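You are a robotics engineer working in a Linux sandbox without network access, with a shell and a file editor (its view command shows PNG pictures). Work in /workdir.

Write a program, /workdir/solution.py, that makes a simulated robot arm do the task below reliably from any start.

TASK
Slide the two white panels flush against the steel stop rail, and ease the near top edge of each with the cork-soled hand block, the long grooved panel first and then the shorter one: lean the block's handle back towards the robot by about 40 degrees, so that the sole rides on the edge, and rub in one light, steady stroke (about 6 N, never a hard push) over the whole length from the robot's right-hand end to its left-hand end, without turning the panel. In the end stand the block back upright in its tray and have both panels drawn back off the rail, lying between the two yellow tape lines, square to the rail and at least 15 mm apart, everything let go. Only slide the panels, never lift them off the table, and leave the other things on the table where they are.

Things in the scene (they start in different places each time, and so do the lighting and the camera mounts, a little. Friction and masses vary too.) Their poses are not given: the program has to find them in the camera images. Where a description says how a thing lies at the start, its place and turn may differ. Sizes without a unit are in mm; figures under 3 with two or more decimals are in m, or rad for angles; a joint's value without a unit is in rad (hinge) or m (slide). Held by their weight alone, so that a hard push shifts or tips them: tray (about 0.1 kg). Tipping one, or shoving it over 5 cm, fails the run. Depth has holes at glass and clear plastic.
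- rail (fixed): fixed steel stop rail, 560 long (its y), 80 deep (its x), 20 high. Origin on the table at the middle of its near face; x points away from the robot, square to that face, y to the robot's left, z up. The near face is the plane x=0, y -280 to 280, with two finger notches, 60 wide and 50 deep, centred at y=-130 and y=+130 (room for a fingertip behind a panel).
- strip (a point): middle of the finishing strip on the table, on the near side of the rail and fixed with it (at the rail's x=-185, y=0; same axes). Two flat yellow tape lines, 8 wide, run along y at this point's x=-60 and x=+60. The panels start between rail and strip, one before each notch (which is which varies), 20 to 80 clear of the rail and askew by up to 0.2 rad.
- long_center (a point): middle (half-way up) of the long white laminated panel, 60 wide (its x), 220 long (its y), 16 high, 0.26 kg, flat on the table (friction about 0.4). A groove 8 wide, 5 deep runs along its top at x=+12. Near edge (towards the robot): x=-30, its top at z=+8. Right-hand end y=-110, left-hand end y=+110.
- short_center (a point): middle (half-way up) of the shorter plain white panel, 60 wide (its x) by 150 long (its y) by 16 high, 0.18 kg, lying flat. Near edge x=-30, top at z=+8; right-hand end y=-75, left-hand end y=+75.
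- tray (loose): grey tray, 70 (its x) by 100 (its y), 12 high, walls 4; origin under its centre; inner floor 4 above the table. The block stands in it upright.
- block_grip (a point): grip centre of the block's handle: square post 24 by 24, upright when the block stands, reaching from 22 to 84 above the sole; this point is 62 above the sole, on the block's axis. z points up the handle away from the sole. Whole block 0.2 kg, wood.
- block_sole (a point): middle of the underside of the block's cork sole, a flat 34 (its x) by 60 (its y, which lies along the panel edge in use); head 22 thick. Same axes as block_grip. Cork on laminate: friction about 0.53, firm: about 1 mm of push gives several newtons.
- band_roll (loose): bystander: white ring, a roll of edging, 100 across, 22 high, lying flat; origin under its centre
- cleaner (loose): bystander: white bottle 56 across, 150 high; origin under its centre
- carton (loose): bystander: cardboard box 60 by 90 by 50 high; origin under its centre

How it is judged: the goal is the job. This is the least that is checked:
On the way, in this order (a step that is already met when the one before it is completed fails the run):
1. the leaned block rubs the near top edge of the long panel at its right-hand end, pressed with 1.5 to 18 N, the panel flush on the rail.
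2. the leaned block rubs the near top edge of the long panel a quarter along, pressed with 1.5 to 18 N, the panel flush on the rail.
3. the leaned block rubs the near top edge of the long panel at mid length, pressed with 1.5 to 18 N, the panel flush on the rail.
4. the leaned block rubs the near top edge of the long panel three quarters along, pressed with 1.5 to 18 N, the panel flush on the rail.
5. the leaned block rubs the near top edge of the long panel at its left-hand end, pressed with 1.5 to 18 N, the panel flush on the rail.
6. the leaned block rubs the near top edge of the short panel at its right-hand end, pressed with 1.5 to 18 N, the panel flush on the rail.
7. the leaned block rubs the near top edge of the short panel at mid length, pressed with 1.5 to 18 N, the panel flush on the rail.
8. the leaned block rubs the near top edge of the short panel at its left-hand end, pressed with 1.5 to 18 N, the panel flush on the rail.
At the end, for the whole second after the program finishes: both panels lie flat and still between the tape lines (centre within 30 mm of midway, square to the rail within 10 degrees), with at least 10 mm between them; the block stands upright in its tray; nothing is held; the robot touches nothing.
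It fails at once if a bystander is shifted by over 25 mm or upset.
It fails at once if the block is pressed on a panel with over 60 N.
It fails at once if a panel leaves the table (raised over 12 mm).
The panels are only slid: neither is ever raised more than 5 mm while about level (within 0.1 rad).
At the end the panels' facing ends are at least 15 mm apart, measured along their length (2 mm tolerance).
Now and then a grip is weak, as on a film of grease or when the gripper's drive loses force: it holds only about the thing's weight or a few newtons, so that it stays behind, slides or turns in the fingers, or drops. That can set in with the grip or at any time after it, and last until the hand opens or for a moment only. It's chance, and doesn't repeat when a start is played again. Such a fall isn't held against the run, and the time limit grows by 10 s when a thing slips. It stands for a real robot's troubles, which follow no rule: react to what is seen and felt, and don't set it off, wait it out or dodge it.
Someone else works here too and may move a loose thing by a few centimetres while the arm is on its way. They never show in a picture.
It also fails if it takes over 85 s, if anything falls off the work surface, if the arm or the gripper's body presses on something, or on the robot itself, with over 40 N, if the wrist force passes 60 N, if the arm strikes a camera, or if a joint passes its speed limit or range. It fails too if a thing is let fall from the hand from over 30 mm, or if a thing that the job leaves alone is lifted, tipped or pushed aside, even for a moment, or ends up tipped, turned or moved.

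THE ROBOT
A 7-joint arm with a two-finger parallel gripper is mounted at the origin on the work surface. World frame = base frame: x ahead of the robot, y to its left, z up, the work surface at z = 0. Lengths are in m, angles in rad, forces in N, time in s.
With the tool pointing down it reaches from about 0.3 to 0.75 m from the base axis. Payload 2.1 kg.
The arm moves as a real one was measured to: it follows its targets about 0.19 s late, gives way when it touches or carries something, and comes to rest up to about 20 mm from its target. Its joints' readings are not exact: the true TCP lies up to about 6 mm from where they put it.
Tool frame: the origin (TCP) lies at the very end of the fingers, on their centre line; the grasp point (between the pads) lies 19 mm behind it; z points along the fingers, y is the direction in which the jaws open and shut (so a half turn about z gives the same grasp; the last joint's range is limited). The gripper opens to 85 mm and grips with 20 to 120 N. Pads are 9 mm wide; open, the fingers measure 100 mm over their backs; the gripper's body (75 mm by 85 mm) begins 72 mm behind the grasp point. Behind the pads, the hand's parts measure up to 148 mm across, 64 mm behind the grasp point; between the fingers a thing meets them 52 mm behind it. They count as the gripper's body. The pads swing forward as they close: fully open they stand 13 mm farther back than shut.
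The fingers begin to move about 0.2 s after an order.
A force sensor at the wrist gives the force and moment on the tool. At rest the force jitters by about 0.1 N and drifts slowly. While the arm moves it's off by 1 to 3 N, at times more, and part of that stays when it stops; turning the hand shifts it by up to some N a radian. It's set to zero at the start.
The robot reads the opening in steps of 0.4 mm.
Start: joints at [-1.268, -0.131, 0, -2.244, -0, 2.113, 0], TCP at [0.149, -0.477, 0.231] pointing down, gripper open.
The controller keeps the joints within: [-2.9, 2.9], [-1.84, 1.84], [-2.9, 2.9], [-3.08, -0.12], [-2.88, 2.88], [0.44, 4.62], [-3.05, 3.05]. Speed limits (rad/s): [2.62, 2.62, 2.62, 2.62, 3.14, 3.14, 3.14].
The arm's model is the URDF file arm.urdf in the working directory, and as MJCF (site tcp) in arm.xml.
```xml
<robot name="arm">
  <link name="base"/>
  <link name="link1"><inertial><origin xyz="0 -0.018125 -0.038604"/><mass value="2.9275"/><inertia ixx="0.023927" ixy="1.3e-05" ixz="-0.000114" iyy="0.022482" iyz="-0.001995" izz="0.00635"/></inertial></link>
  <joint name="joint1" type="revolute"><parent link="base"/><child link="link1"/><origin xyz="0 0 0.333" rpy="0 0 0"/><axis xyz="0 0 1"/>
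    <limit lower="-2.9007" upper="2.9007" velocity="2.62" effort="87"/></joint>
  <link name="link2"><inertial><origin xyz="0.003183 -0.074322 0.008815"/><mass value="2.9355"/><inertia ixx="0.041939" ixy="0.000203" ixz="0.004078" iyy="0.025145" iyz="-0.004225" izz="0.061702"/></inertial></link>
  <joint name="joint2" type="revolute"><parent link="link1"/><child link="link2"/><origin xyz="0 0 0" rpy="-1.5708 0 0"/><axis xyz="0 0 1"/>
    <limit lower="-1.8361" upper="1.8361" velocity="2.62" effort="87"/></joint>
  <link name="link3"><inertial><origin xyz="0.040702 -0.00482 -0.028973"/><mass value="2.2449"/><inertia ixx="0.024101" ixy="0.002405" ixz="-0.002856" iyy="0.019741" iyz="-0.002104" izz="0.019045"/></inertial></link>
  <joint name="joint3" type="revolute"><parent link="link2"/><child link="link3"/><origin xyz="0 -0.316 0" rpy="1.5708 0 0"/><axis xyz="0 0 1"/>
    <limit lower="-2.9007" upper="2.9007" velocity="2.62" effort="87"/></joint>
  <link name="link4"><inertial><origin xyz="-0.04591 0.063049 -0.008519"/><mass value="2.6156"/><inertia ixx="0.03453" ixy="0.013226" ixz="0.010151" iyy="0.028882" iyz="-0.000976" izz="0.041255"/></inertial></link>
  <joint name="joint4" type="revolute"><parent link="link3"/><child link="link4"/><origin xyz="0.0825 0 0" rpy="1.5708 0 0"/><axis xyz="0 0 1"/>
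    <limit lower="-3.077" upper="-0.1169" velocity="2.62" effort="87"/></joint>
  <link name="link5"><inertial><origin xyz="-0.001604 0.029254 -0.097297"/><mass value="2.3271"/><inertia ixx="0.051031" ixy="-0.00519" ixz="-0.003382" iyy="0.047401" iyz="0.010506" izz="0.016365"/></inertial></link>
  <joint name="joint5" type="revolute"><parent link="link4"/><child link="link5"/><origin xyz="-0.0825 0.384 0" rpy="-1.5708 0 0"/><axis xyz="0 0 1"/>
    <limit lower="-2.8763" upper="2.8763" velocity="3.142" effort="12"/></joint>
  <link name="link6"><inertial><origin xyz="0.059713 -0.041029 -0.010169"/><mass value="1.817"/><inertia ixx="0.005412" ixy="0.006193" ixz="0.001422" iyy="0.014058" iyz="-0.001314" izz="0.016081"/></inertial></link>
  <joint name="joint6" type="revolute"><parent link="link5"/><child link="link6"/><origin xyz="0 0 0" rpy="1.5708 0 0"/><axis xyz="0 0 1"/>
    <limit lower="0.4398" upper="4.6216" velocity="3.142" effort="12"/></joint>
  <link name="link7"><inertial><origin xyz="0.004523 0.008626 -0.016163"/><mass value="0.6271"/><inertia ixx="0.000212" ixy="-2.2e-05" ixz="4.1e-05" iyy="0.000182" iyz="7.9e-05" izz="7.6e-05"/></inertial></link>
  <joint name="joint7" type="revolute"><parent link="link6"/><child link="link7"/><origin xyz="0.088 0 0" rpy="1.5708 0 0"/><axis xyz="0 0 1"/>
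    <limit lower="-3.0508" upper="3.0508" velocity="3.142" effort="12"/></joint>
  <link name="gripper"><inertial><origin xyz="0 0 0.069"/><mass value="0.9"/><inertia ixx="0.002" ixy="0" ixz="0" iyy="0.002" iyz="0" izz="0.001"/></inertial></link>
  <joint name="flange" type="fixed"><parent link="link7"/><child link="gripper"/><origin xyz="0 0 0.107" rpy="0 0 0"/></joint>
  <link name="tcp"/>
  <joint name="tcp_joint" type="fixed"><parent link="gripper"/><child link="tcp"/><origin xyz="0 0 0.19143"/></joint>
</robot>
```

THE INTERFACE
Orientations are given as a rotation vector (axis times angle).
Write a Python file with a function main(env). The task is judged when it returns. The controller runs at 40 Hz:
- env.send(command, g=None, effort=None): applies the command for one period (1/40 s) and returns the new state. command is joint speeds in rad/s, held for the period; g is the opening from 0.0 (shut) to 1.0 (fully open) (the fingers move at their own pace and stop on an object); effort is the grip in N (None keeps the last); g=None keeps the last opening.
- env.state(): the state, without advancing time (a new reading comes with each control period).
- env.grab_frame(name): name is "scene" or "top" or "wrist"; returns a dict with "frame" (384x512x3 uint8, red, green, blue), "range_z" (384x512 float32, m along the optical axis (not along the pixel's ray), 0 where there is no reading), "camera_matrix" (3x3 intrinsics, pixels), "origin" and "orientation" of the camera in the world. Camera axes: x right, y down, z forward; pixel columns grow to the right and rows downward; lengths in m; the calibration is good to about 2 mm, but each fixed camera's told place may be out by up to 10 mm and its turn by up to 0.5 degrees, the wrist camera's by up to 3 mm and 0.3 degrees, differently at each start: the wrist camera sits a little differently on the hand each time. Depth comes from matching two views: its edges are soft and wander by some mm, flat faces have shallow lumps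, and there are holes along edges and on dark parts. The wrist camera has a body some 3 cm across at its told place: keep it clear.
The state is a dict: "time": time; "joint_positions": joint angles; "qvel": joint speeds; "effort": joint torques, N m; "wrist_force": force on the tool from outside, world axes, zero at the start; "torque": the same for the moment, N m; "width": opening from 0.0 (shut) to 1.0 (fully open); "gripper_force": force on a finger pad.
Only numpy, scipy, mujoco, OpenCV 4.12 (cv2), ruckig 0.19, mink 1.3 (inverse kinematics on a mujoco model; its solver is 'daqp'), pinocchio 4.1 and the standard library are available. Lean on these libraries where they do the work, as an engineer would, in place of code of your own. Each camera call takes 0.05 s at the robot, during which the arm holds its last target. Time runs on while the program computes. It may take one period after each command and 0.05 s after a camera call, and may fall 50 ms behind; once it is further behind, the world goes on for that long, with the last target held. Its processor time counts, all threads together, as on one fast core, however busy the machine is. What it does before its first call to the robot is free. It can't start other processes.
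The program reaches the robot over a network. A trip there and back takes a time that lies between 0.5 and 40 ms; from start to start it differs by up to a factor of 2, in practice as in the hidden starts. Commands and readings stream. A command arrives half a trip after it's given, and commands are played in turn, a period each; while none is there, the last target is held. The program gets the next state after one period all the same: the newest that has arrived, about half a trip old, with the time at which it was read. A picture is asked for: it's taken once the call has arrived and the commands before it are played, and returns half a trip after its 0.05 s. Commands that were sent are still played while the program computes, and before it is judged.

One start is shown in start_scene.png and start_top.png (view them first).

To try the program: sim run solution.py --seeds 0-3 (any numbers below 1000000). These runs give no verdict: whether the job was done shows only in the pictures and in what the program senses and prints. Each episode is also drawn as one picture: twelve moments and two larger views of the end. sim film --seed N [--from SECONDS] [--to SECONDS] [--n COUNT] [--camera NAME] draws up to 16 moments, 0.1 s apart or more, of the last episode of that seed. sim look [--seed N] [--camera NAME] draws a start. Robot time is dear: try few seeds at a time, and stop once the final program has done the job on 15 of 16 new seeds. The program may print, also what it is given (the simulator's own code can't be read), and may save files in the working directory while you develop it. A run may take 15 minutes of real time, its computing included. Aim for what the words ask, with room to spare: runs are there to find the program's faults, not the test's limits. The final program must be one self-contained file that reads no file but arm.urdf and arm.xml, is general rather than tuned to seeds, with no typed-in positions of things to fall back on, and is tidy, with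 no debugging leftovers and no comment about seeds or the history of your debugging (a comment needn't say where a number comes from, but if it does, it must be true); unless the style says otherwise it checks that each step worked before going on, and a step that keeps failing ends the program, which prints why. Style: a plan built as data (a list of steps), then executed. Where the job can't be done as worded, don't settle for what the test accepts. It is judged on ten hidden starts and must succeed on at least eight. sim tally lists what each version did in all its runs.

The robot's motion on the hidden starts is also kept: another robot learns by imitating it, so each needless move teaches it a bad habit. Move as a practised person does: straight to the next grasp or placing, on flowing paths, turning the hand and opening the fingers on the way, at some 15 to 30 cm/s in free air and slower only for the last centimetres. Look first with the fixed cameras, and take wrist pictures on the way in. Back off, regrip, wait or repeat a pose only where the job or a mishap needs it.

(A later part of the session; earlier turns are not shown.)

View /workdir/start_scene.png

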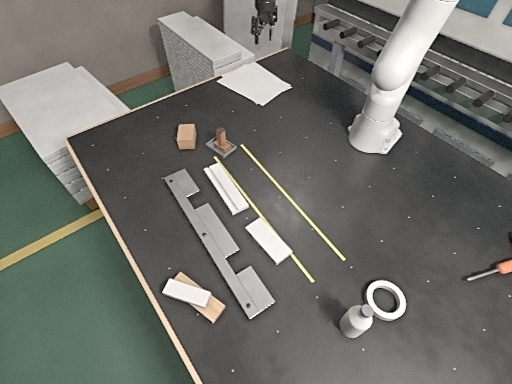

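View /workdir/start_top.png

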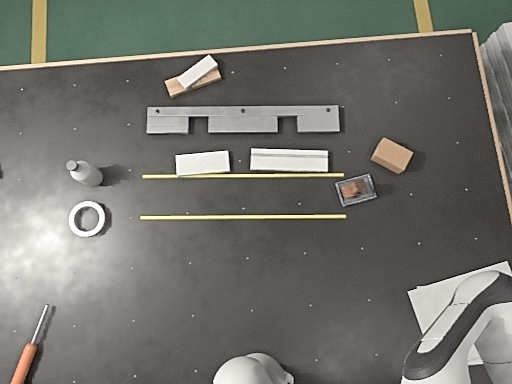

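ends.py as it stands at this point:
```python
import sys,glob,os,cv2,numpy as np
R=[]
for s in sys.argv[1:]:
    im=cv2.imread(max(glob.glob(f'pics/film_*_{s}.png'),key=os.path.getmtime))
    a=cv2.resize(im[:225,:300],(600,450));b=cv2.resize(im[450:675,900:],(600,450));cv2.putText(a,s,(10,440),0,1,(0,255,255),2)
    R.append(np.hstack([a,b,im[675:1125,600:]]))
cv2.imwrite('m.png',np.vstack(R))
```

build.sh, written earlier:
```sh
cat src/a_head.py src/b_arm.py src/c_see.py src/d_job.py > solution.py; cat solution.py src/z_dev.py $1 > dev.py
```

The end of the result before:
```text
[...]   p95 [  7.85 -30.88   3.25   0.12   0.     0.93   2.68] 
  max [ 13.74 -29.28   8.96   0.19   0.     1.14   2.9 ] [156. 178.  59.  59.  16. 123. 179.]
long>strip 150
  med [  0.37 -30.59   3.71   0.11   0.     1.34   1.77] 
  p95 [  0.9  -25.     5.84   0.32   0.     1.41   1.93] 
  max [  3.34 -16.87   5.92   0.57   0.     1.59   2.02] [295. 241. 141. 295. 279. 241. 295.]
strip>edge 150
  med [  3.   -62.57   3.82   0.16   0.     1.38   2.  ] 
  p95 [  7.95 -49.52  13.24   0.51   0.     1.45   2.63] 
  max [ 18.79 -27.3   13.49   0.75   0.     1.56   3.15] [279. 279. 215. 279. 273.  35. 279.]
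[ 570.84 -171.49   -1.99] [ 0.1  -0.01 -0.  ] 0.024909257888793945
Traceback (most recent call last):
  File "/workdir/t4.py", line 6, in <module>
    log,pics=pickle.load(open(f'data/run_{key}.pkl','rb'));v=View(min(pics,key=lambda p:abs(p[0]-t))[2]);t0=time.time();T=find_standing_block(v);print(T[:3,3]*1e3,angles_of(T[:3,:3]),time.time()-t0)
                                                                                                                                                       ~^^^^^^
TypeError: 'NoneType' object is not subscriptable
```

```bash
cd /workdir && export OMP_NUM_THREADS=1 OPENBLAS_NUM_THREADS=1 && echo "{'29039':('drop',1.6),'25848':('grease',8.3)}" > faults.txt && sh build.sh src/fault.py && (sim run dev.py --seeds 10; sim run dev.py --seeds 204) | grep -v 'done: \(find\|slide\|draw\)'; sh build.sh; python - <<'E'
import pickle,numpy as np
np.set_printoptions(precision=2,suppress=True,linewidth=200)
for k in ('29039','25848'):
    log,_=pickle.load(open(f'/workdir/data/run_{k}.pkl','rb'));R=np.array([l[1] for l in log]);t=np.array([l[0]['time'] for l in log]);print(k,R[t>8].min(0),R[t>8].max(0),'gaps',np.sort(np.diff(t))[-6:])
E
```

```text
seed 10: ran (50.36 s, 0.19 s of it while the program computed)
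  peaks (forces smoothed over 0.04 s; joint_speed as a share of its limit): {'wrist_N': 7.48, 'joint_speed': 0.48}
  printed:
    FAULT drop 1.6
     15.8 s  trouble: the grip has gone weak
     17.5 s  trouble: the grip has gone weak
     19.6 s  done: take the block
    the long edge was rubbed with 6.1 N (4.2 to 7.7)
     26.9 s  done: ease the long panel's edge
     27.2 s  done: lift off the long panel
    the short edge was rubbed with 6.1 N (4.7 to 8.0)
     32.5 s  done: ease the short panel's edge
     32.9 s  done: lift off the short panel
     37.8 s  done: stand the block in its tray
     48.9 s  done: inspect the panels
    log 29039
seed 10 drawn, picture: /workdir/pics/film_60_10.png
1 run
seed 204: ran (60.01 s, 0.19 s of it while the program computed)
  peaks (forces smoothed over 0.04 s; joint_speed as a share of its limit): {'wrist_N': 10.4, 'joint_speed': 0.56}
  printed:
    FAULT grease 8.3
     16.5 s  done: take the block
    the long edge was rubbed with 5.8 N (3.9 to 10.9)
     24.6 s  done: ease the long panel's edge
     24.9 s  done: lift off the long panel
     30.6 s  trouble: the block gives way under the pressure
    the short edge was rubbed with 6.3 N (4.0 to 10.1)
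     42.7 s  done: ease the short panel's edge
     43.2 s  done: lift off the short panel
     47.4 s  done: stand the block in its tray
     58.6 s  done: inspect the panels
    log 25848
seed 204 drawn, picture: /workdir/pics/film_61_204.png
1 run
29039 [ 0.47 -0.31 -0.01 -0.31 -0.01 -0.12] [ 0.67  0.3   0.16 -0.05  0.69  0.13] gaps [0.08 0.08 0.08 0.1  0.1  0.12]
25848 [ 0.39 -0.35 -0.01 -0.16 -0.24 -0.41] [0.58 0.37 0.14 0.57 0.71 0.32] gaps [0.08 0.08 0.08 0.08 0.08 0.08]
```

```bash
cd /workdir && export OMP_NUM_THREADS=1 OPENBLAS_NUM_THREADS=1 && sh build.sh src/fault.py && sim run dev.py --seeds 10 | grep -v 'done: \(find\|slide\|draw\)'; sh build.sh; awk 'length>120' solution.py; md5sum solution.py
```

```text
seed 10: ran (66.92 s, 0.45 s of it while the program computed)
  peaks (forces smoothed over 0.04 s; joint_speed as a share of its limit): {'wrist_N': 7.48, 'joint_speed': 0.48}
  printed:
    FAULT drop 1.6
     16.2 s  done: take the block
     17.5 s  trouble: the grip has gone weak
     18.0 s  trouble: the fingers have lost what they held
    the long edge was rubbed with 6.1 N (4.1 to 7.9)
     43.4 s  done: ease the long panel's edge
     43.7 s  done: lift off the long panel
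    the short edge was rubbed with 6.2 N (5.3 to 7.5)
     49.0 s  done: ease the short panel's edge
     49.5 s  done: lift off the short panel
     54.4 s  done: stand the block in its tray
     65.5 s  done: inspect the panels
    log 29039
seed 10 drawn, picture: /workdir/pics/film_62_10.png
1 run
7d221f3b4f8e2e8dc42be1f51a862bab  solution.py
```

```bash
cd /workdir && export OMP_NUM_THREADS=1 OPENBLAS_NUM_THREADS=1 && sim run solution.py --seeds 300-303 | grep -v 'done: \(find\|slide\|take\|ease\|lift\|stand\|draw\)\|printed\|drawn'; python ends.py 300 301 302 303
```

View /workdir/m.png

```text
seed 300: ran (47.65 s, 0.11 s of it while the program computed)
  peaks (forces smoothed over 0.04 s; joint_speed as a share of its limit): {'wrist_N': 7.83, 'joint_speed': 0.51}
    the long edge was rubbed with 6.2 N (5.0 to 7.5)
    the short edge was rubbed with 6.0 N (5.0 to 7.4)
     46.4 s  done: inspect the panels
seed 301: ran (45.88 s, 0.11 s of it while the program computed)
  peaks (forces smoothed over 0.04 s; joint_speed as a share of its limit): {'wrist_N': 7.51, 'joint_speed': 0.52}
    the long edge was rubbed with 6.2 N (5.2 to 7.4)
    the short edge was rubbed with 6.0 N (4.9 to 7.0)
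     44.6 s  done: inspect the panels
seed 302: ran (46.21 s, 0.12 s of it while the program computed)
  peaks (forces smoothed over 0.04 s; joint_speed as a share of its limit): {'wrist_N': 9.19, 'joint_speed': 0.55}
    the long edge was rubbed with 6.1 N (4.4 to 10.2)
    the short edge was rubbed with 6.3 N (5.1 to 7.6)
     44.9 s  done: inspect the panels
seed 303: ran (45.13 s, 0.11 s of it while the program computed)
  peaks (forces smoothed over 0.04 s; joint_speed as a share of its limit): {'wrist_N': 7.91, 'joint_speed': 0.55}
    the long edge was rubbed with 6.1 N (5.2 to 8.6)
    the short edge was rubbed with 6.0 N (4.8 to 7.6)
     43.8 s  done: inspect the panels
4 run
```

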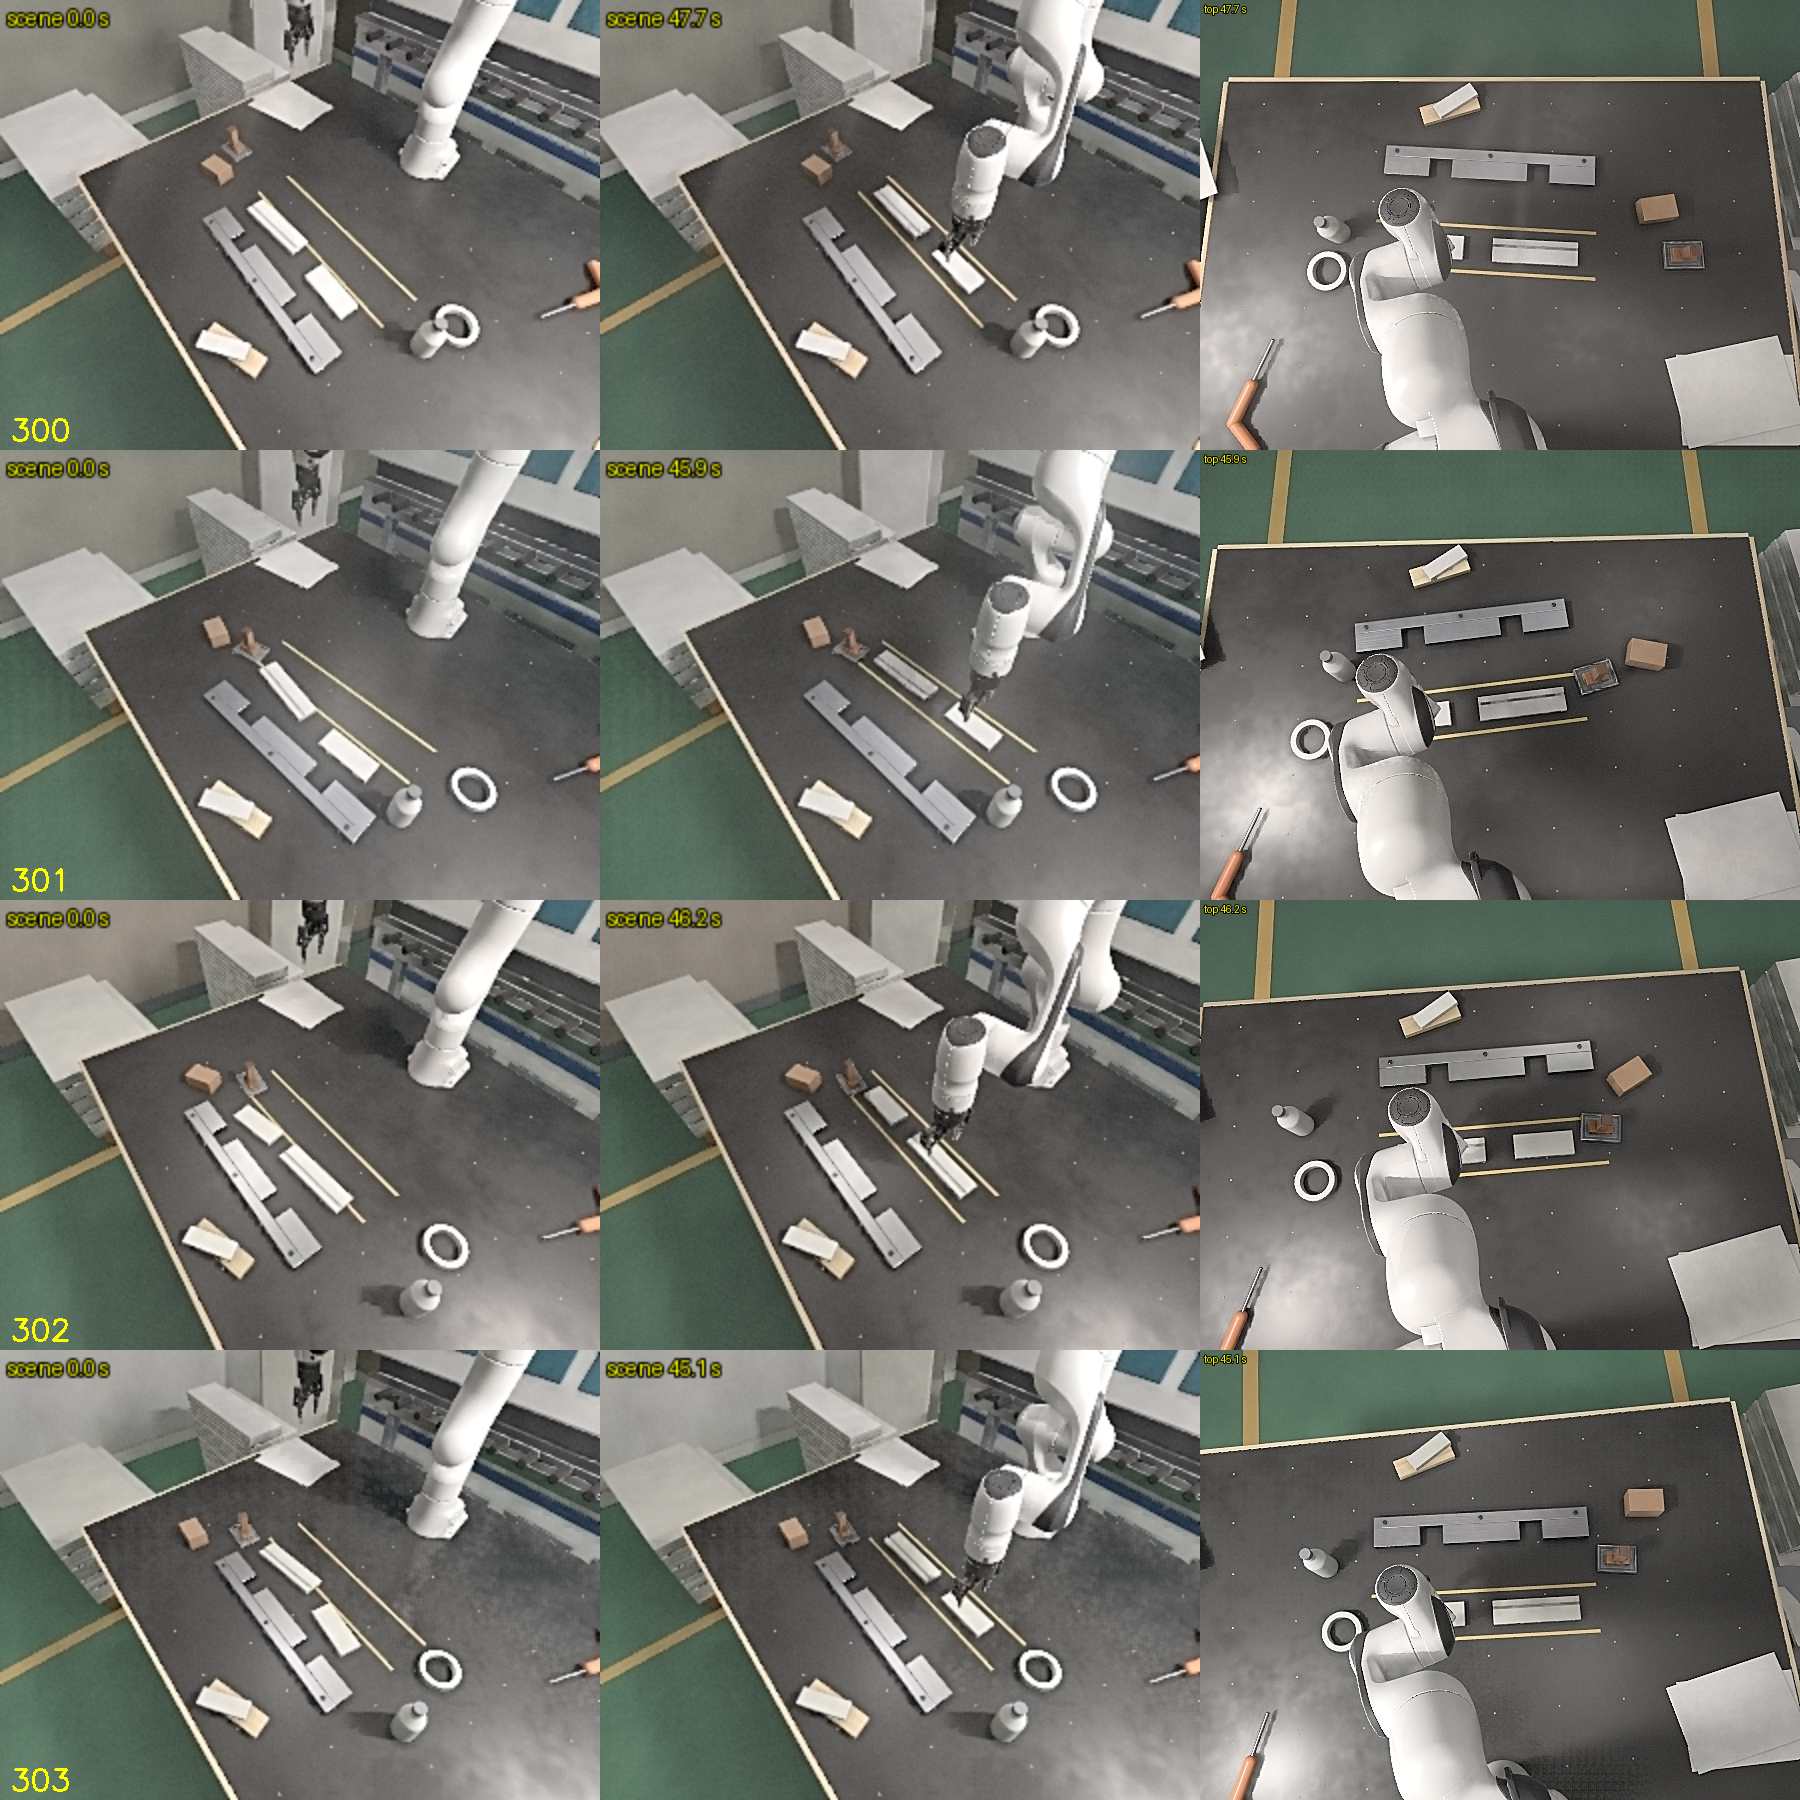

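```bash
cd /workdir && export OMP_NUM_THREADS=1 OPENBLAS_NUM_THREADS=1 && sim run solution.py --seeds 304-307 | grep -v 'done: \(find\|slide\|take\|ease\|lift\|stand\|draw\)\|printed\|drawn'; python ends.py 304 305 306 307
```

View /workdir/m.png

```text
seed 304: ran (50.99 s, 0.1 s of it while the program computed)
  peaks (forces smoothed over 0.04 s; joint_speed as a share of its limit): {'wrist_N': 9.89, 'joint_speed': 0.55}
    the long edge was rubbed with 5.8 N (4.6 to 10.9)
    the short edge was rubbed with 6.3 N (4.8 to 8.8)
     49.7 s  done: inspect the panels
seed 305: ran (47.39 s, 0.12 s of it while the program computed)
  peaks (forces smoothed over 0.04 s; joint_speed as a share of its limit): {'wrist_N': 7.32, 'joint_speed': 0.54}
    the long edge was rubbed with 6.2 N (5.4 to 8.2)
    the short edge was rubbed with 5.9 N (3.2 to 8.5)
     46.1 s  done: inspect the panels
seed 306: ran (48.44 s, 0.1 s of it while the program computed)
  peaks (forces smoothed over 0.04 s; joint_speed as a share of its limit): {'wrist_N': 8.1, 'joint_speed': 0.49}
    the long edge was rubbed with 6.2 N (5.3 to 7.5)
    the short edge was rubbed with 6.2 N (5.4 to 7.4)
     47.1 s  done: inspect the panels
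seed 307: ran (46.27 s, 0.1 s of it while the program computed)
  peaks (forces smoothed over 0.04 s; joint_speed as a share of its limit): {'wrist_N': 8.16, 'joint_speed': 0.54}
    the long edge was rubbed with 6.1 N (5.2 to 8.2)
    the short edge was rubbed with 6.0 N (4.8 to 7.5)
     45.0 s  done: inspect the panels
4 run
```

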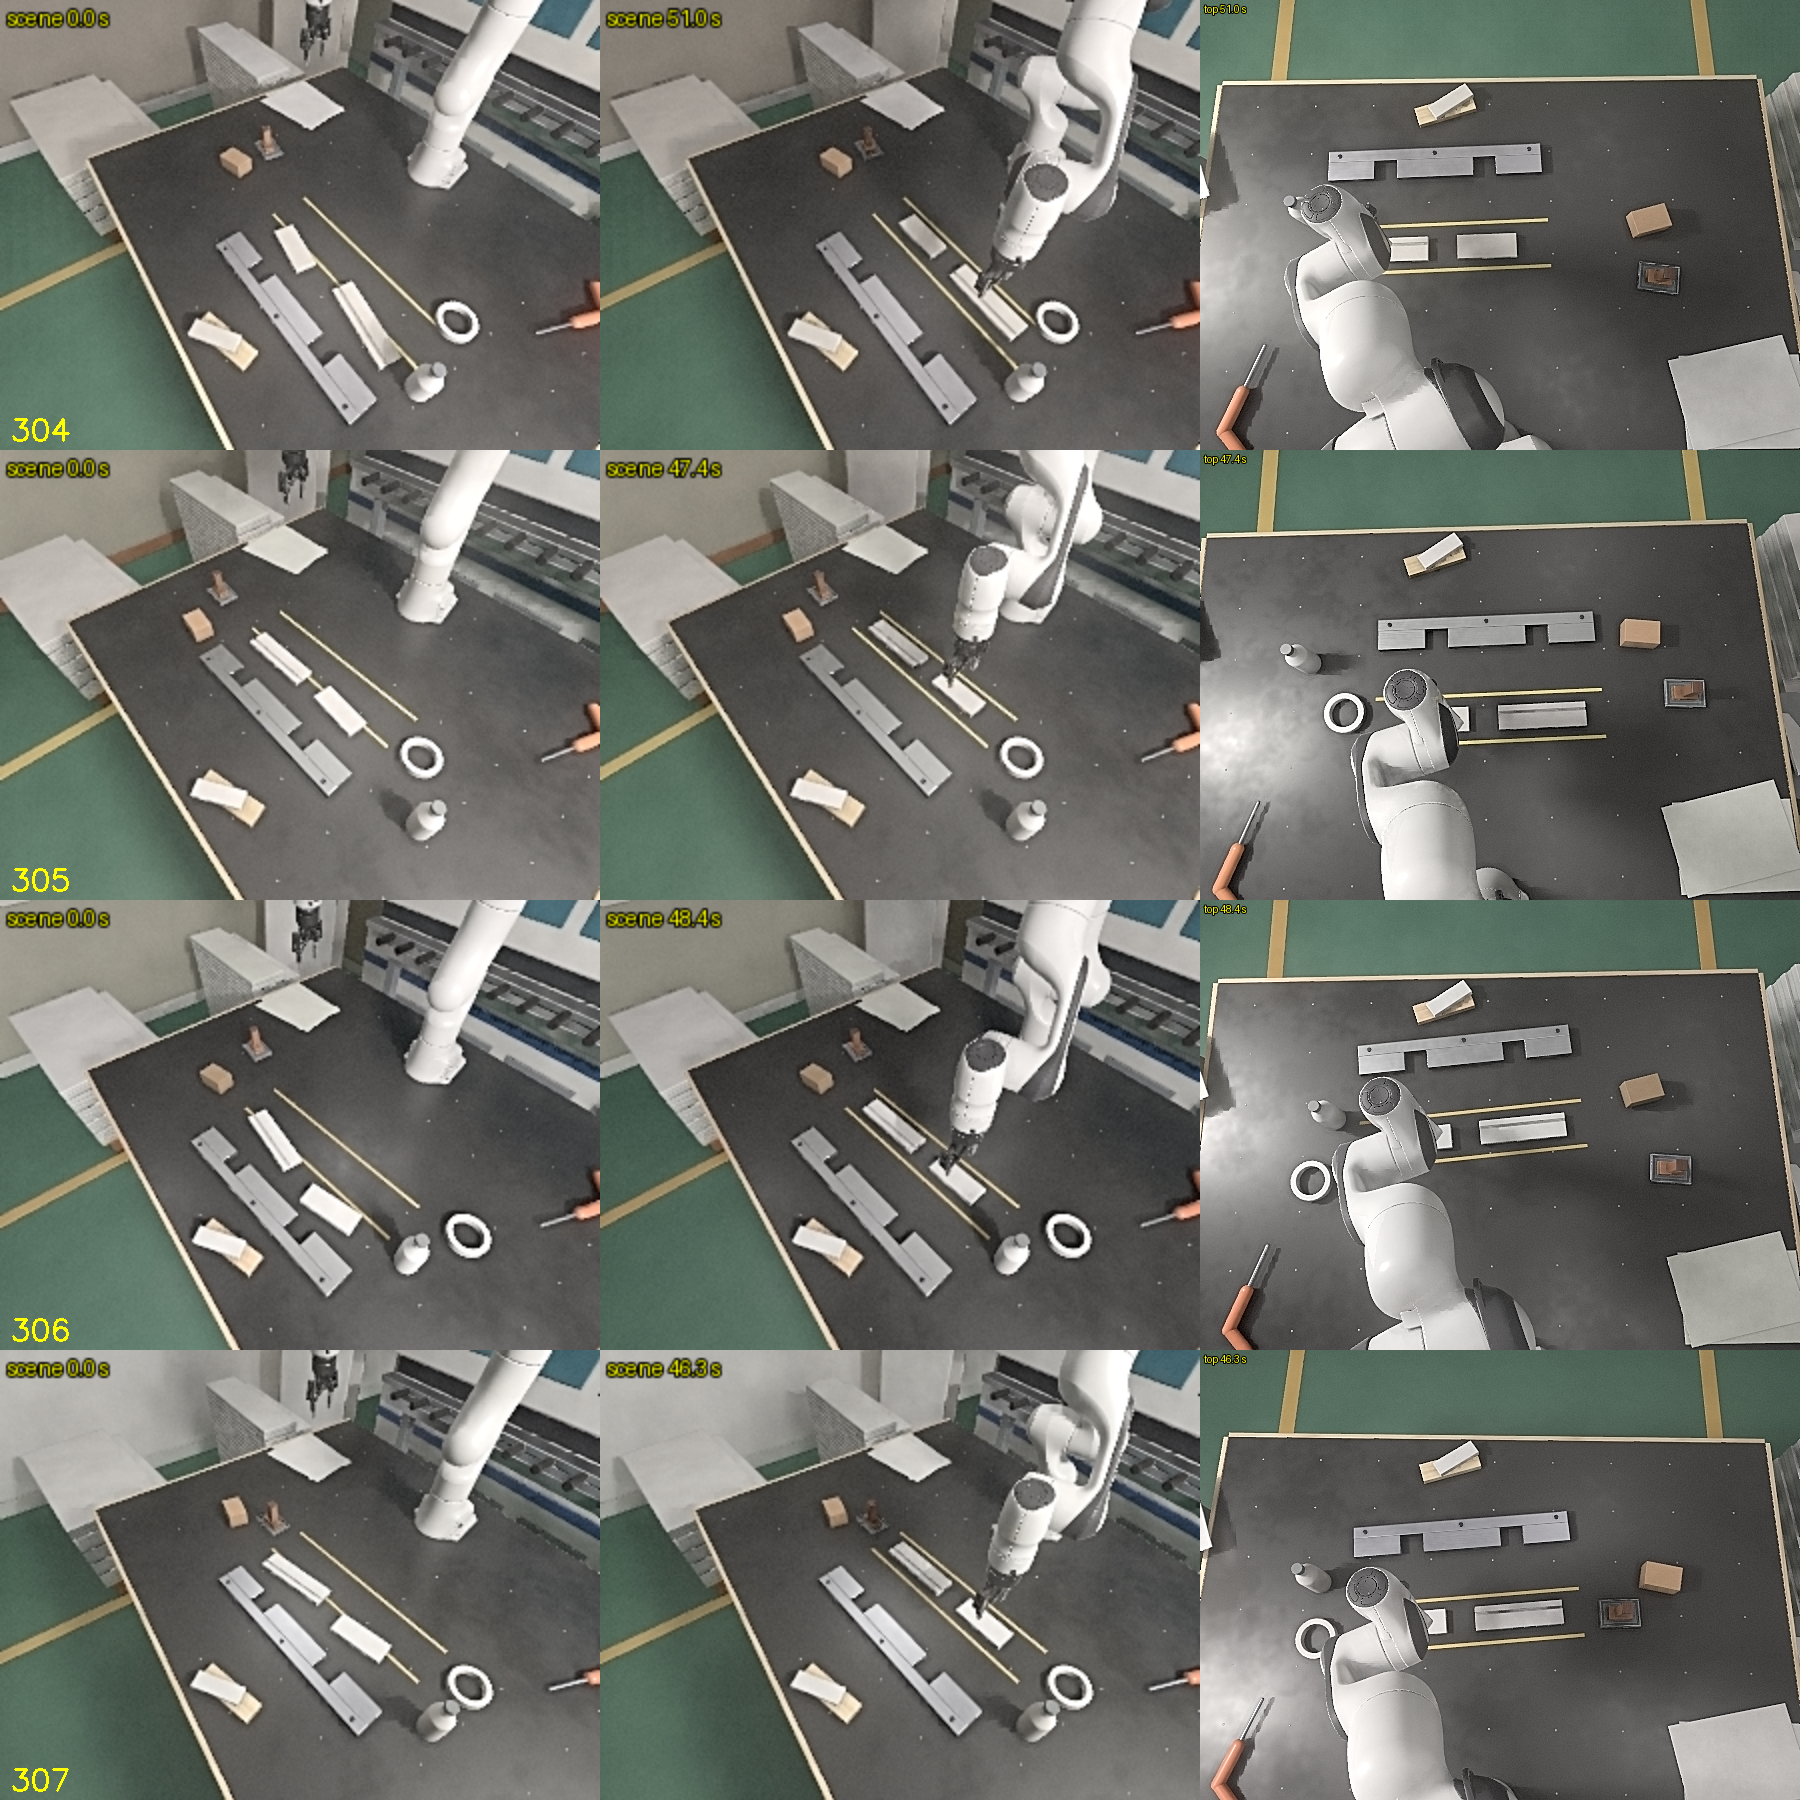

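```bash
cd /workdir && export OMP_NUM_THREADS=1 OPENBLAS_NUM_THREADS=1 && sim run solution.py --seeds 308-311 | grep -v 'done: \(find\|slide\|take\|ease\|lift\|stand\|draw\)\|printed\|drawn'; python ends.py 308 309 310 311
```

View /workdir/m.png

```text
seed 308: ran (49.36 s, 0.11 s of it while the program computed)
  peaks (forces smoothed over 0.04 s; joint_speed as a share of its limit): {'wrist_N': 7.8, 'joint_speed': 0.55}
    the long edge was rubbed with 6.0 N (4.9 to 7.2)
    the short edge was rubbed with 6.2 N (4.9 to 7.3)
     48.1 s  done: inspect the panels
seed 309: ran (45.6 s, 0.11 s of it while the program computed)
  peaks (forces smoothed over 0.04 s; joint_speed as a share of its limit): {'wrist_N': 7.78, 'joint_speed': 0.56}
    the long edge was rubbed with 6.1 N (5.1 to 7.7)
    the short edge was rubbed with 6.2 N (5.2 to 8.1)
     44.3 s  done: inspect the panels
seed 310: ran (49.78 s, 0.11 s of it while the program computed)
  peaks (forces smoothed over 0.04 s; joint_speed as a share of its limit): {'wrist_N': 11.5, 'joint_speed': 0.55}
    the long edge was rubbed with 5.9 N (3.6 to 12.0)
    the short edge was rubbed with 6.4 N (5.2 to 9.2)
     48.5 s  done: inspect the panels
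seed 311: ran (47.35 s, 0.16 s of it while the program computed)
  peaks (forces smoothed over 0.04 s; joint_speed as a share of its limit): {'wrist_N': 7.88, 'joint_speed': 0.55}
    the long edge was rubbed with 6.0 N (5.1 to 6.8)
    the short edge was rubbed with 6.2 N (5.4 to 7.2)
     46.0 s  done: inspect the panels
4 run
```

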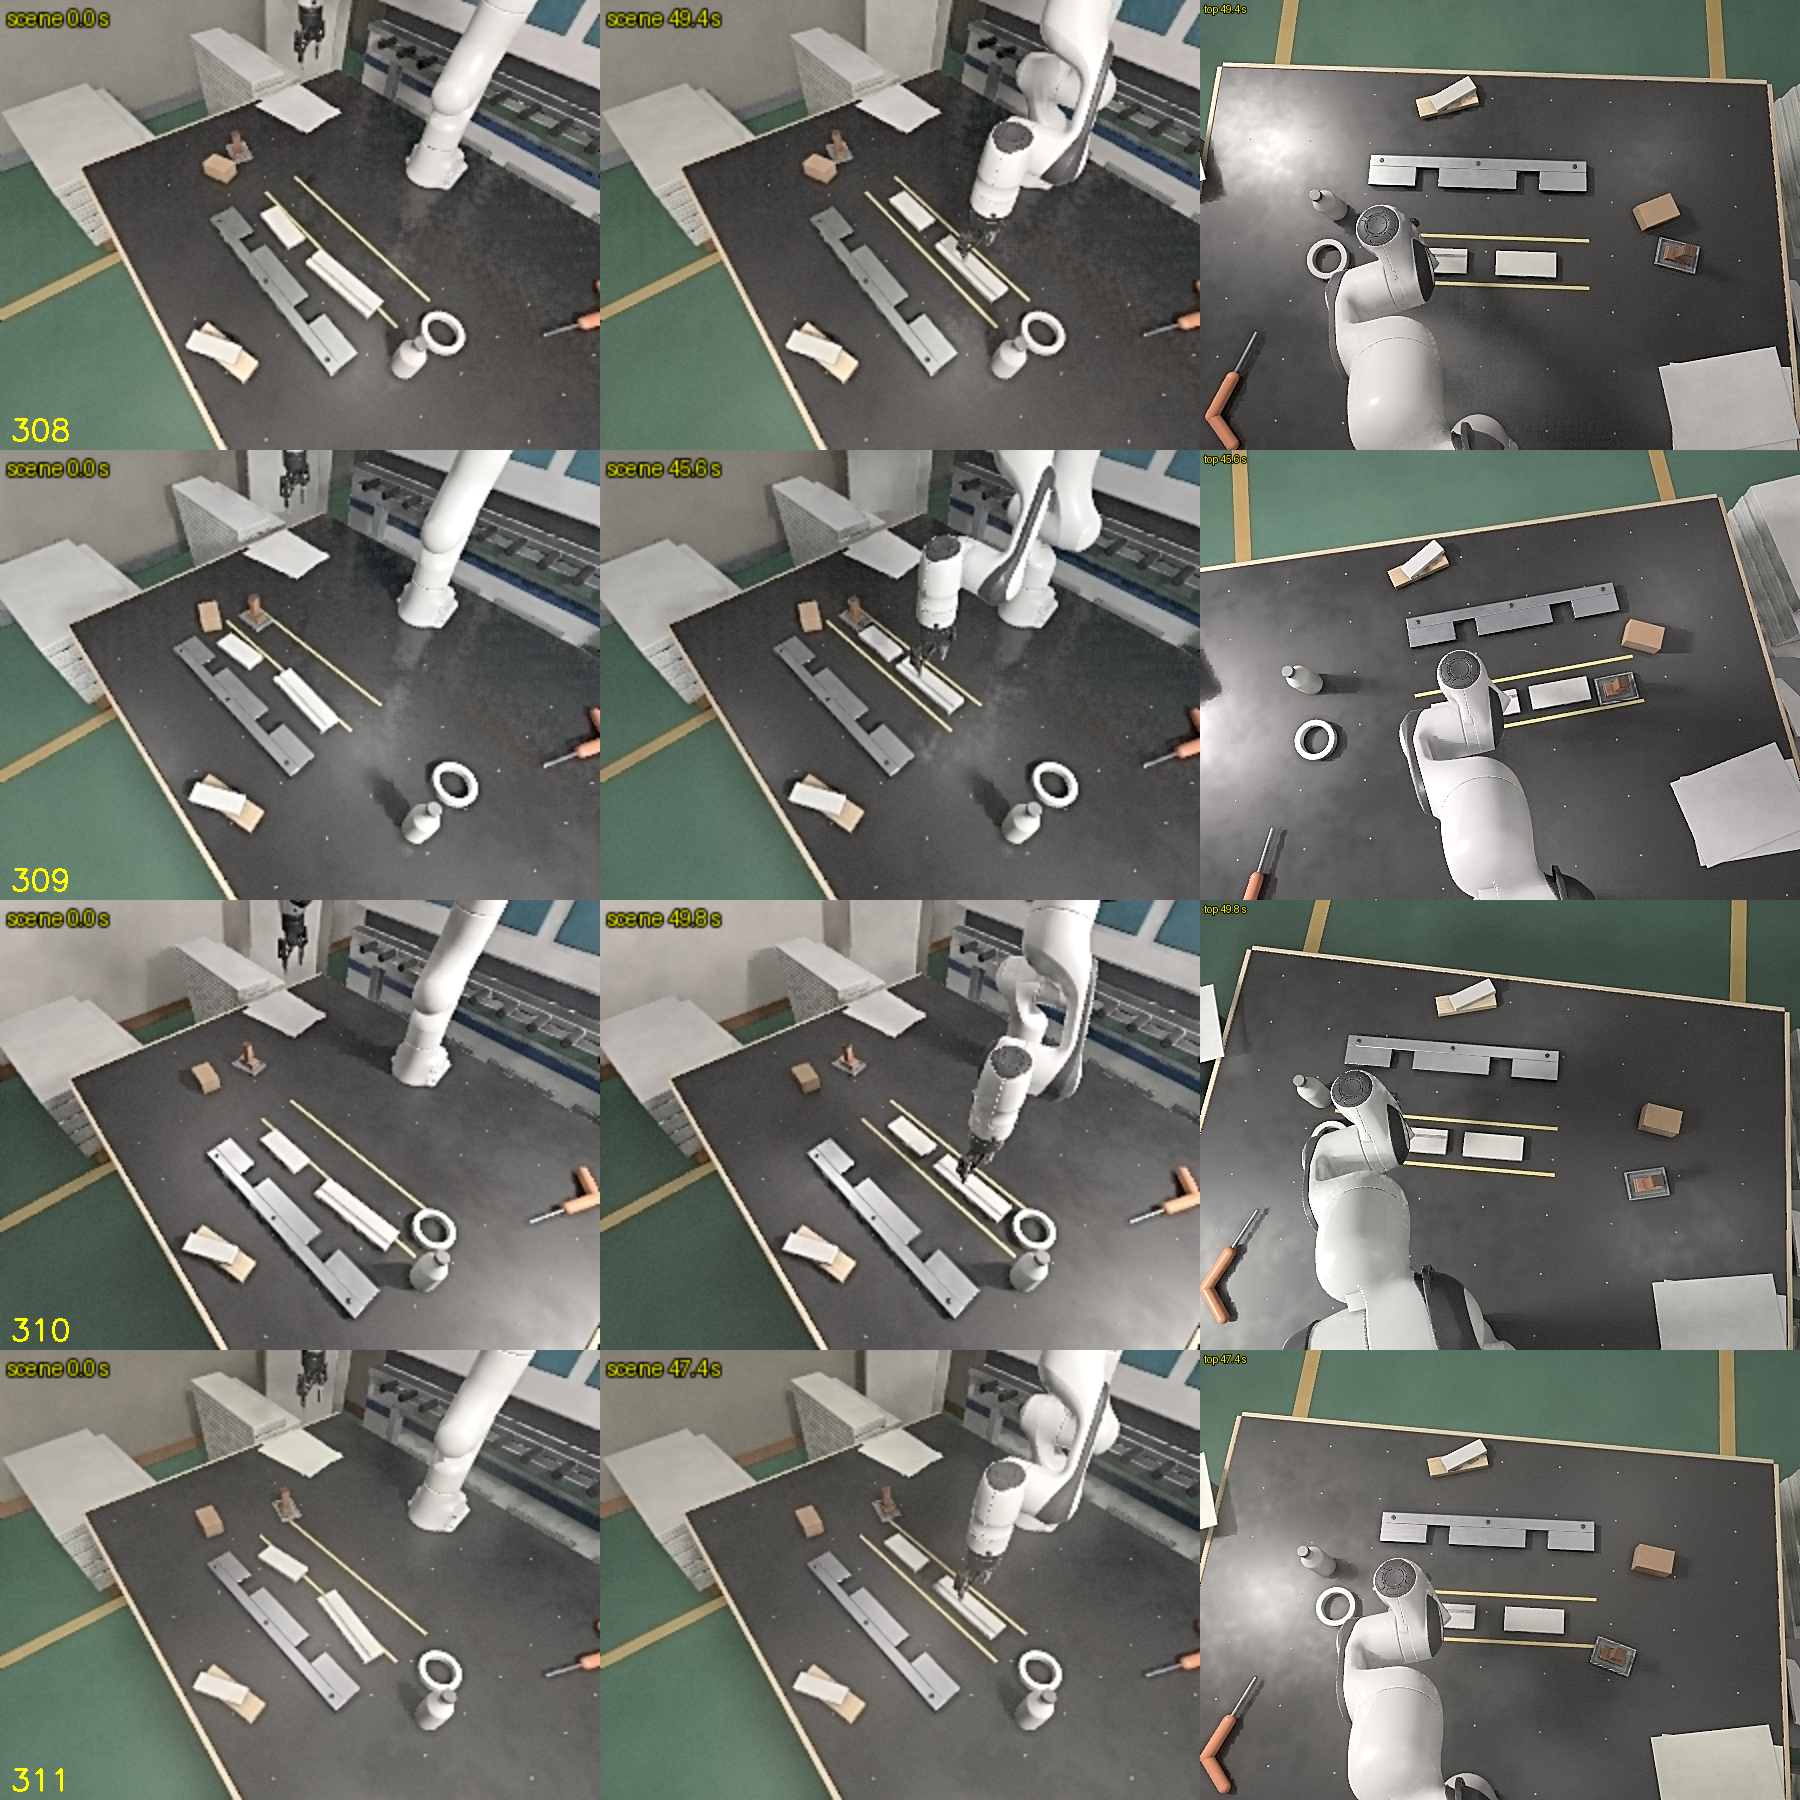

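```bash
cd /workdir && export OMP_NUM_THREADS=1 OPENBLAS_NUM_THREADS=1 && sim run solution.py --seeds 312-315 | grep -v 'done: \(find\|slide\|take\|ease\|lift\|stand\|draw\)\|printed\|drawn'; python ends.py 312 313 314 315; md5sum solution.py; sim tally; grep -n -i 'seed\|debug\|pickle\|open(' solution.py
```

View /workdir/m.png

```text
seed 312: ran (45.98 s, 0.11 s of it while the program computed)
  peaks (forces smoothed over 0.04 s; joint_speed as a share of its limit): {'wrist_N': 7.76, 'joint_speed': 0.52}
    the long edge was rubbed with 6.0 N (4.4 to 7.8)
    the short edge was rubbed with 6.0 N (4.9 to 7.3)
     44.7 s  done: inspect the panels
seed 313: ran (46.34 s, 0.1 s of it while the program computed)
  peaks (forces smoothed over 0.04 s; joint_speed as a share of its limit): {'wrist_N': 8.07, 'joint_speed': 0.55}
    the long edge was rubbed with 6.1 N (5.2 to 7.7)
    the short edge was rubbed with 6.1 N (5.0 to 8.1)
     45.0 s  done: inspect the panels
seed 314: ran (48.14 s, 0.12 s of it while the program computed)
  peaks (forces smoothed over 0.04 s; joint_speed as a share of its limit): {'wrist_N': 7.6, 'joint_speed': 0.56}
    the long edge was rubbed with 6.0 N (4.5 to 7.9)
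    the short edge was rubbed with 6.2 N (4.3 to 7.2)
     46.8 s  done: inspect the panels
seed 315: ran (45.72 s, 0.1 s of it while the program computed)
  peaks (forces smoothed over 0.04 s; joint_speed as a share of its limit): {'wrist_N': 7.6, 'joint_speed': 0.55}
    the long edge was rubbed with 6.2 N (5.5 to 7.6)
    the short edge was rubbed with 6.2 N (5.2 to 7.8)
     44.4 s  done: inspect the panels
4 run
7d221f3b4f8e2e8dc42be1f51a862bab  solution.py
versions 1-7: 17 runs
version 8, dev.py: 4 runs, on seeds 2-5; peak wrist force 27 N, highest fall 0 mm, largest shift of a thing to be left alone 0 mm
version 9, dev.py: 4 runs, on seeds 0-3; peak wrist force 8 N, highest fall 50 mm, largest shift of a thing to be left alone 0 mm
version 10, dev.py: 4 runs, on seeds 0-3; peak wrist force 8 N, highest fall 62 mm, largest shift of a thing to be left alone 0 mm
version 11, dev.py: 8 runs, on seeds 10-17; peak wrist force 9 N, highest fall 0 mm, largest shift of a thing to be left alone 0 mm
version 12, dev.py: 2 runs, on seeds 10-11; peak wrist force 9 N, highest fall 0 mm, largest shift of a thing to be left alone 0 mm
version 13, dev.py: 2 runs, on seeds 10-11; peak wrist force 10 N, highest fall 52 mm, largest shift of a thing to be left alone 0 mm
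version 14, solution.py: 8 runs, on seeds 100-107; peak wrist force 8 N, highest fall 0 mm, largest shift of a thing to be left alone 0 mm
version 15, dev.py: 1 runs, on seeds 104; peak wrist force 8 N, highest fall 0 mm, largest shift of a thing to be left alone 0 mm
version 16, solution.py: 8 runs, on seeds 200-207; peak wrist force 60 N, highest fall 0 mm, largest shift of a thing to be left alone 0 mm
version 17, dev.py: 1 runs, on seeds 204; peak wrist force 11 N, highest fall 0 mm, largest shift of a thing to be left alone 0 mm
version 18, dev.py: 3 runs, on seeds 10,204; peak wrist force 10 N, highest fall 57 mm, largest shift of a thing to be left alone 0 mm
version 19, solution.py as it stands: 16 runs, on seeds 300-315; peak wrist force 12 N, highest fall 0 mm, largest shift of a thing to be left alone 0 mm
304:        seed = np.array([bearing, 0.5, 0, -2.2, 0, 2.6 + pose[4], twist])
305:        solver = mink.Configuration(self.model, seed if near is None else near)
```

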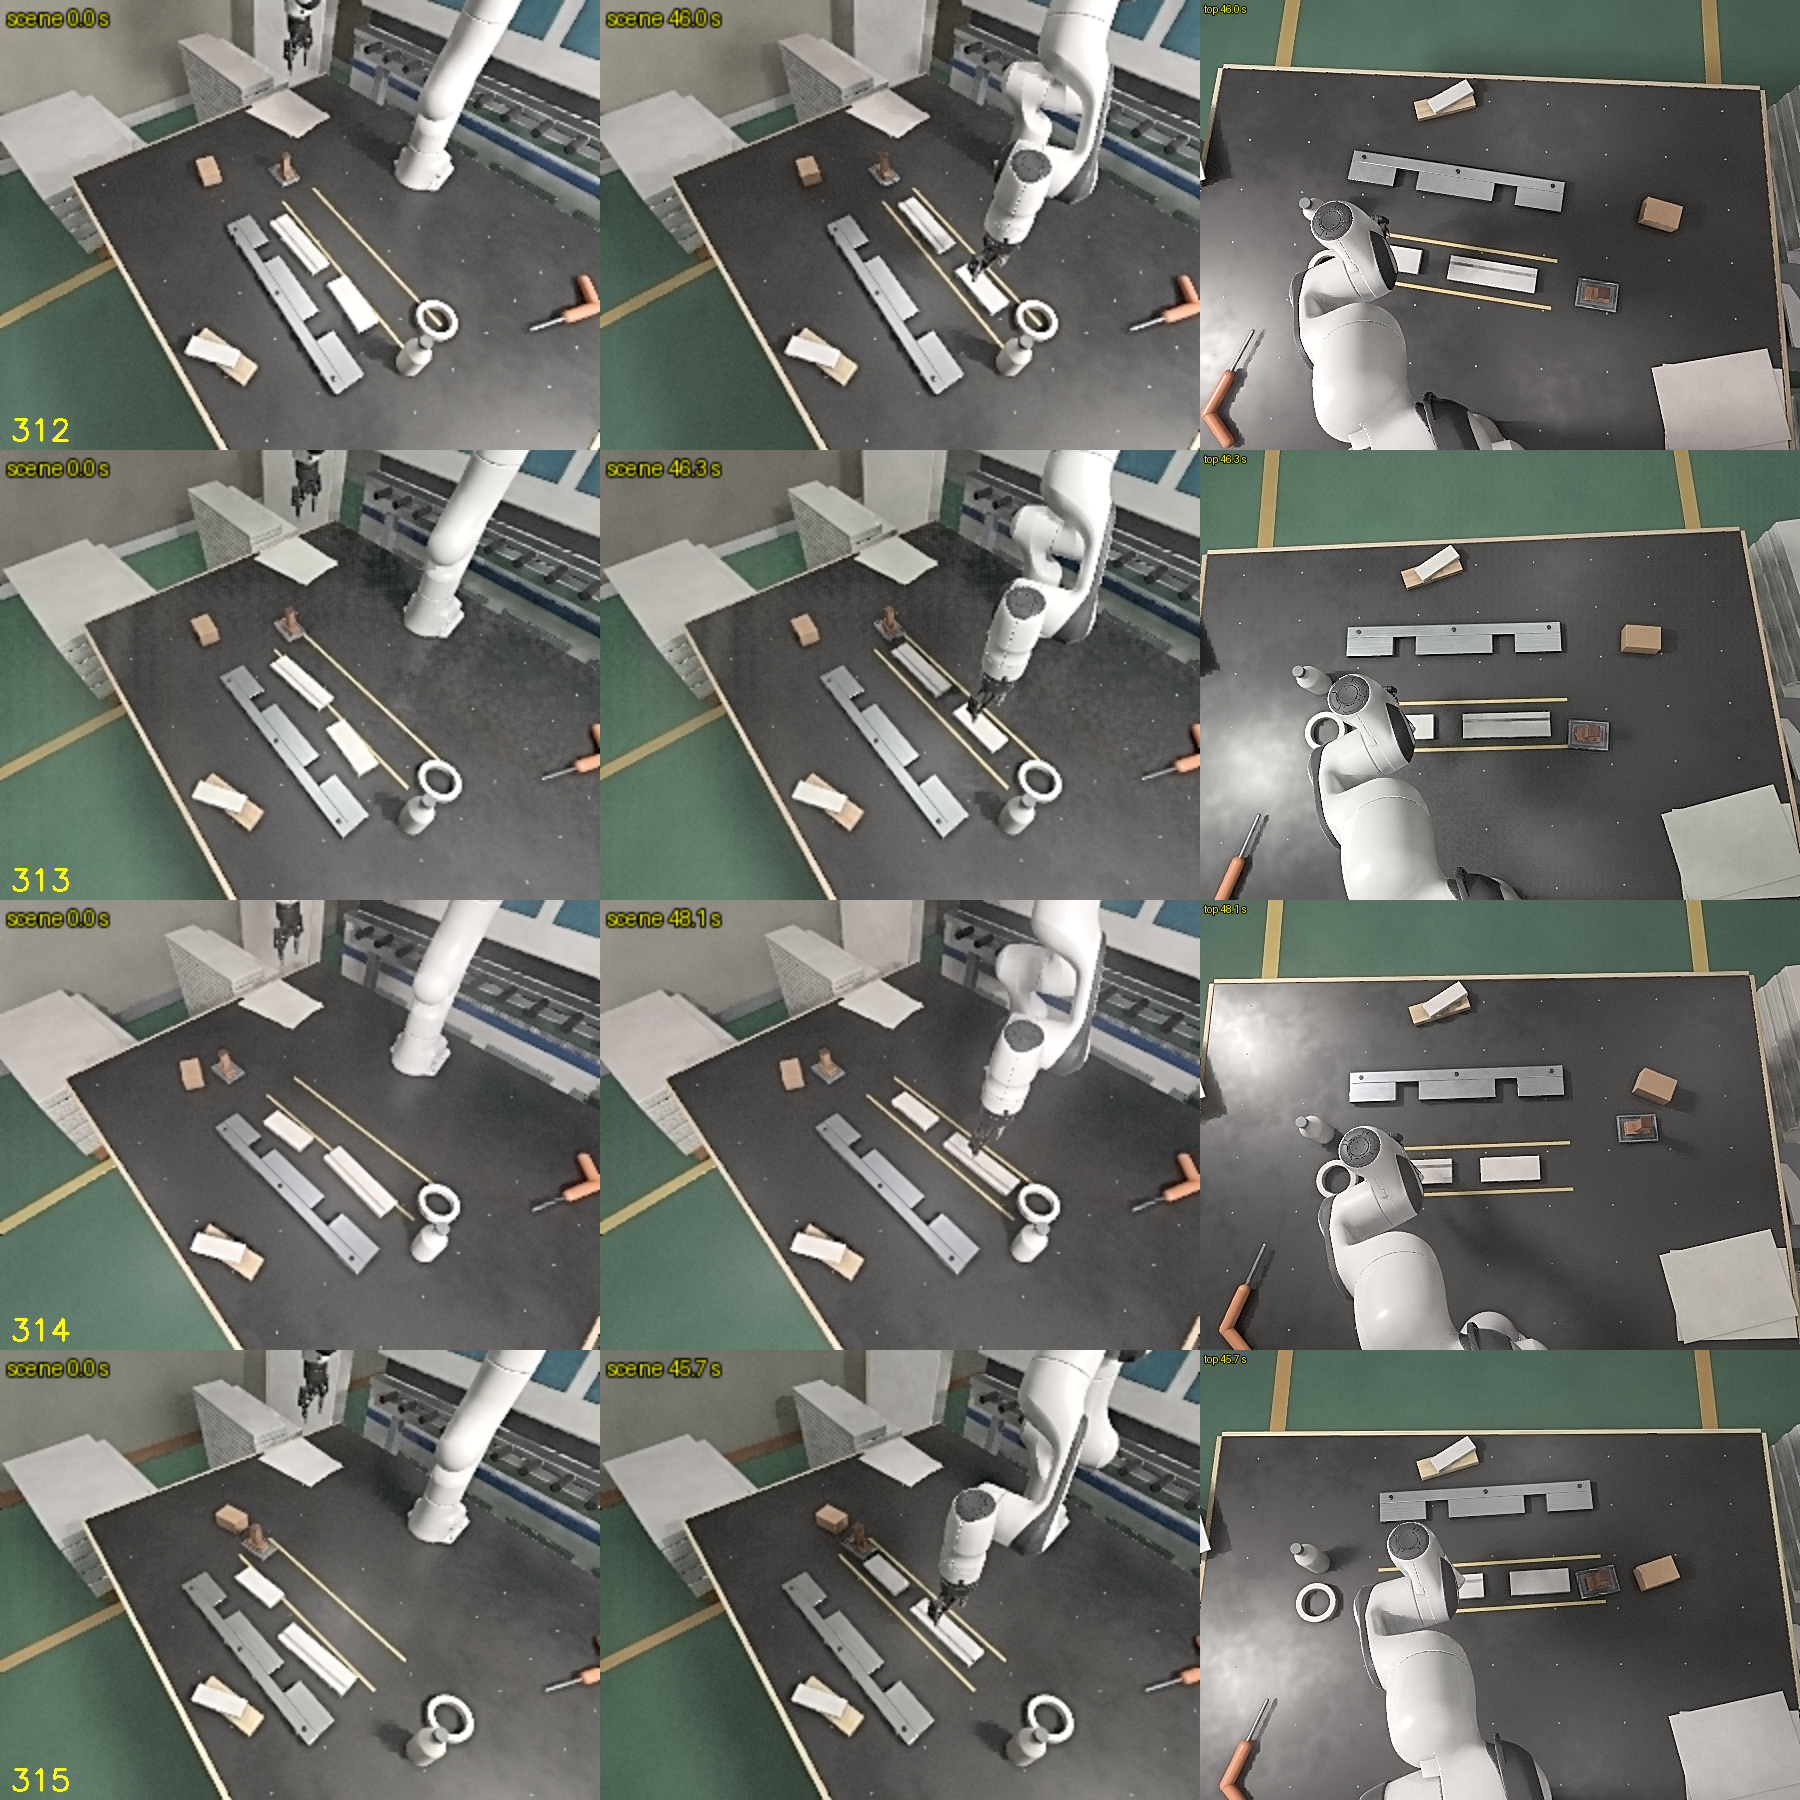

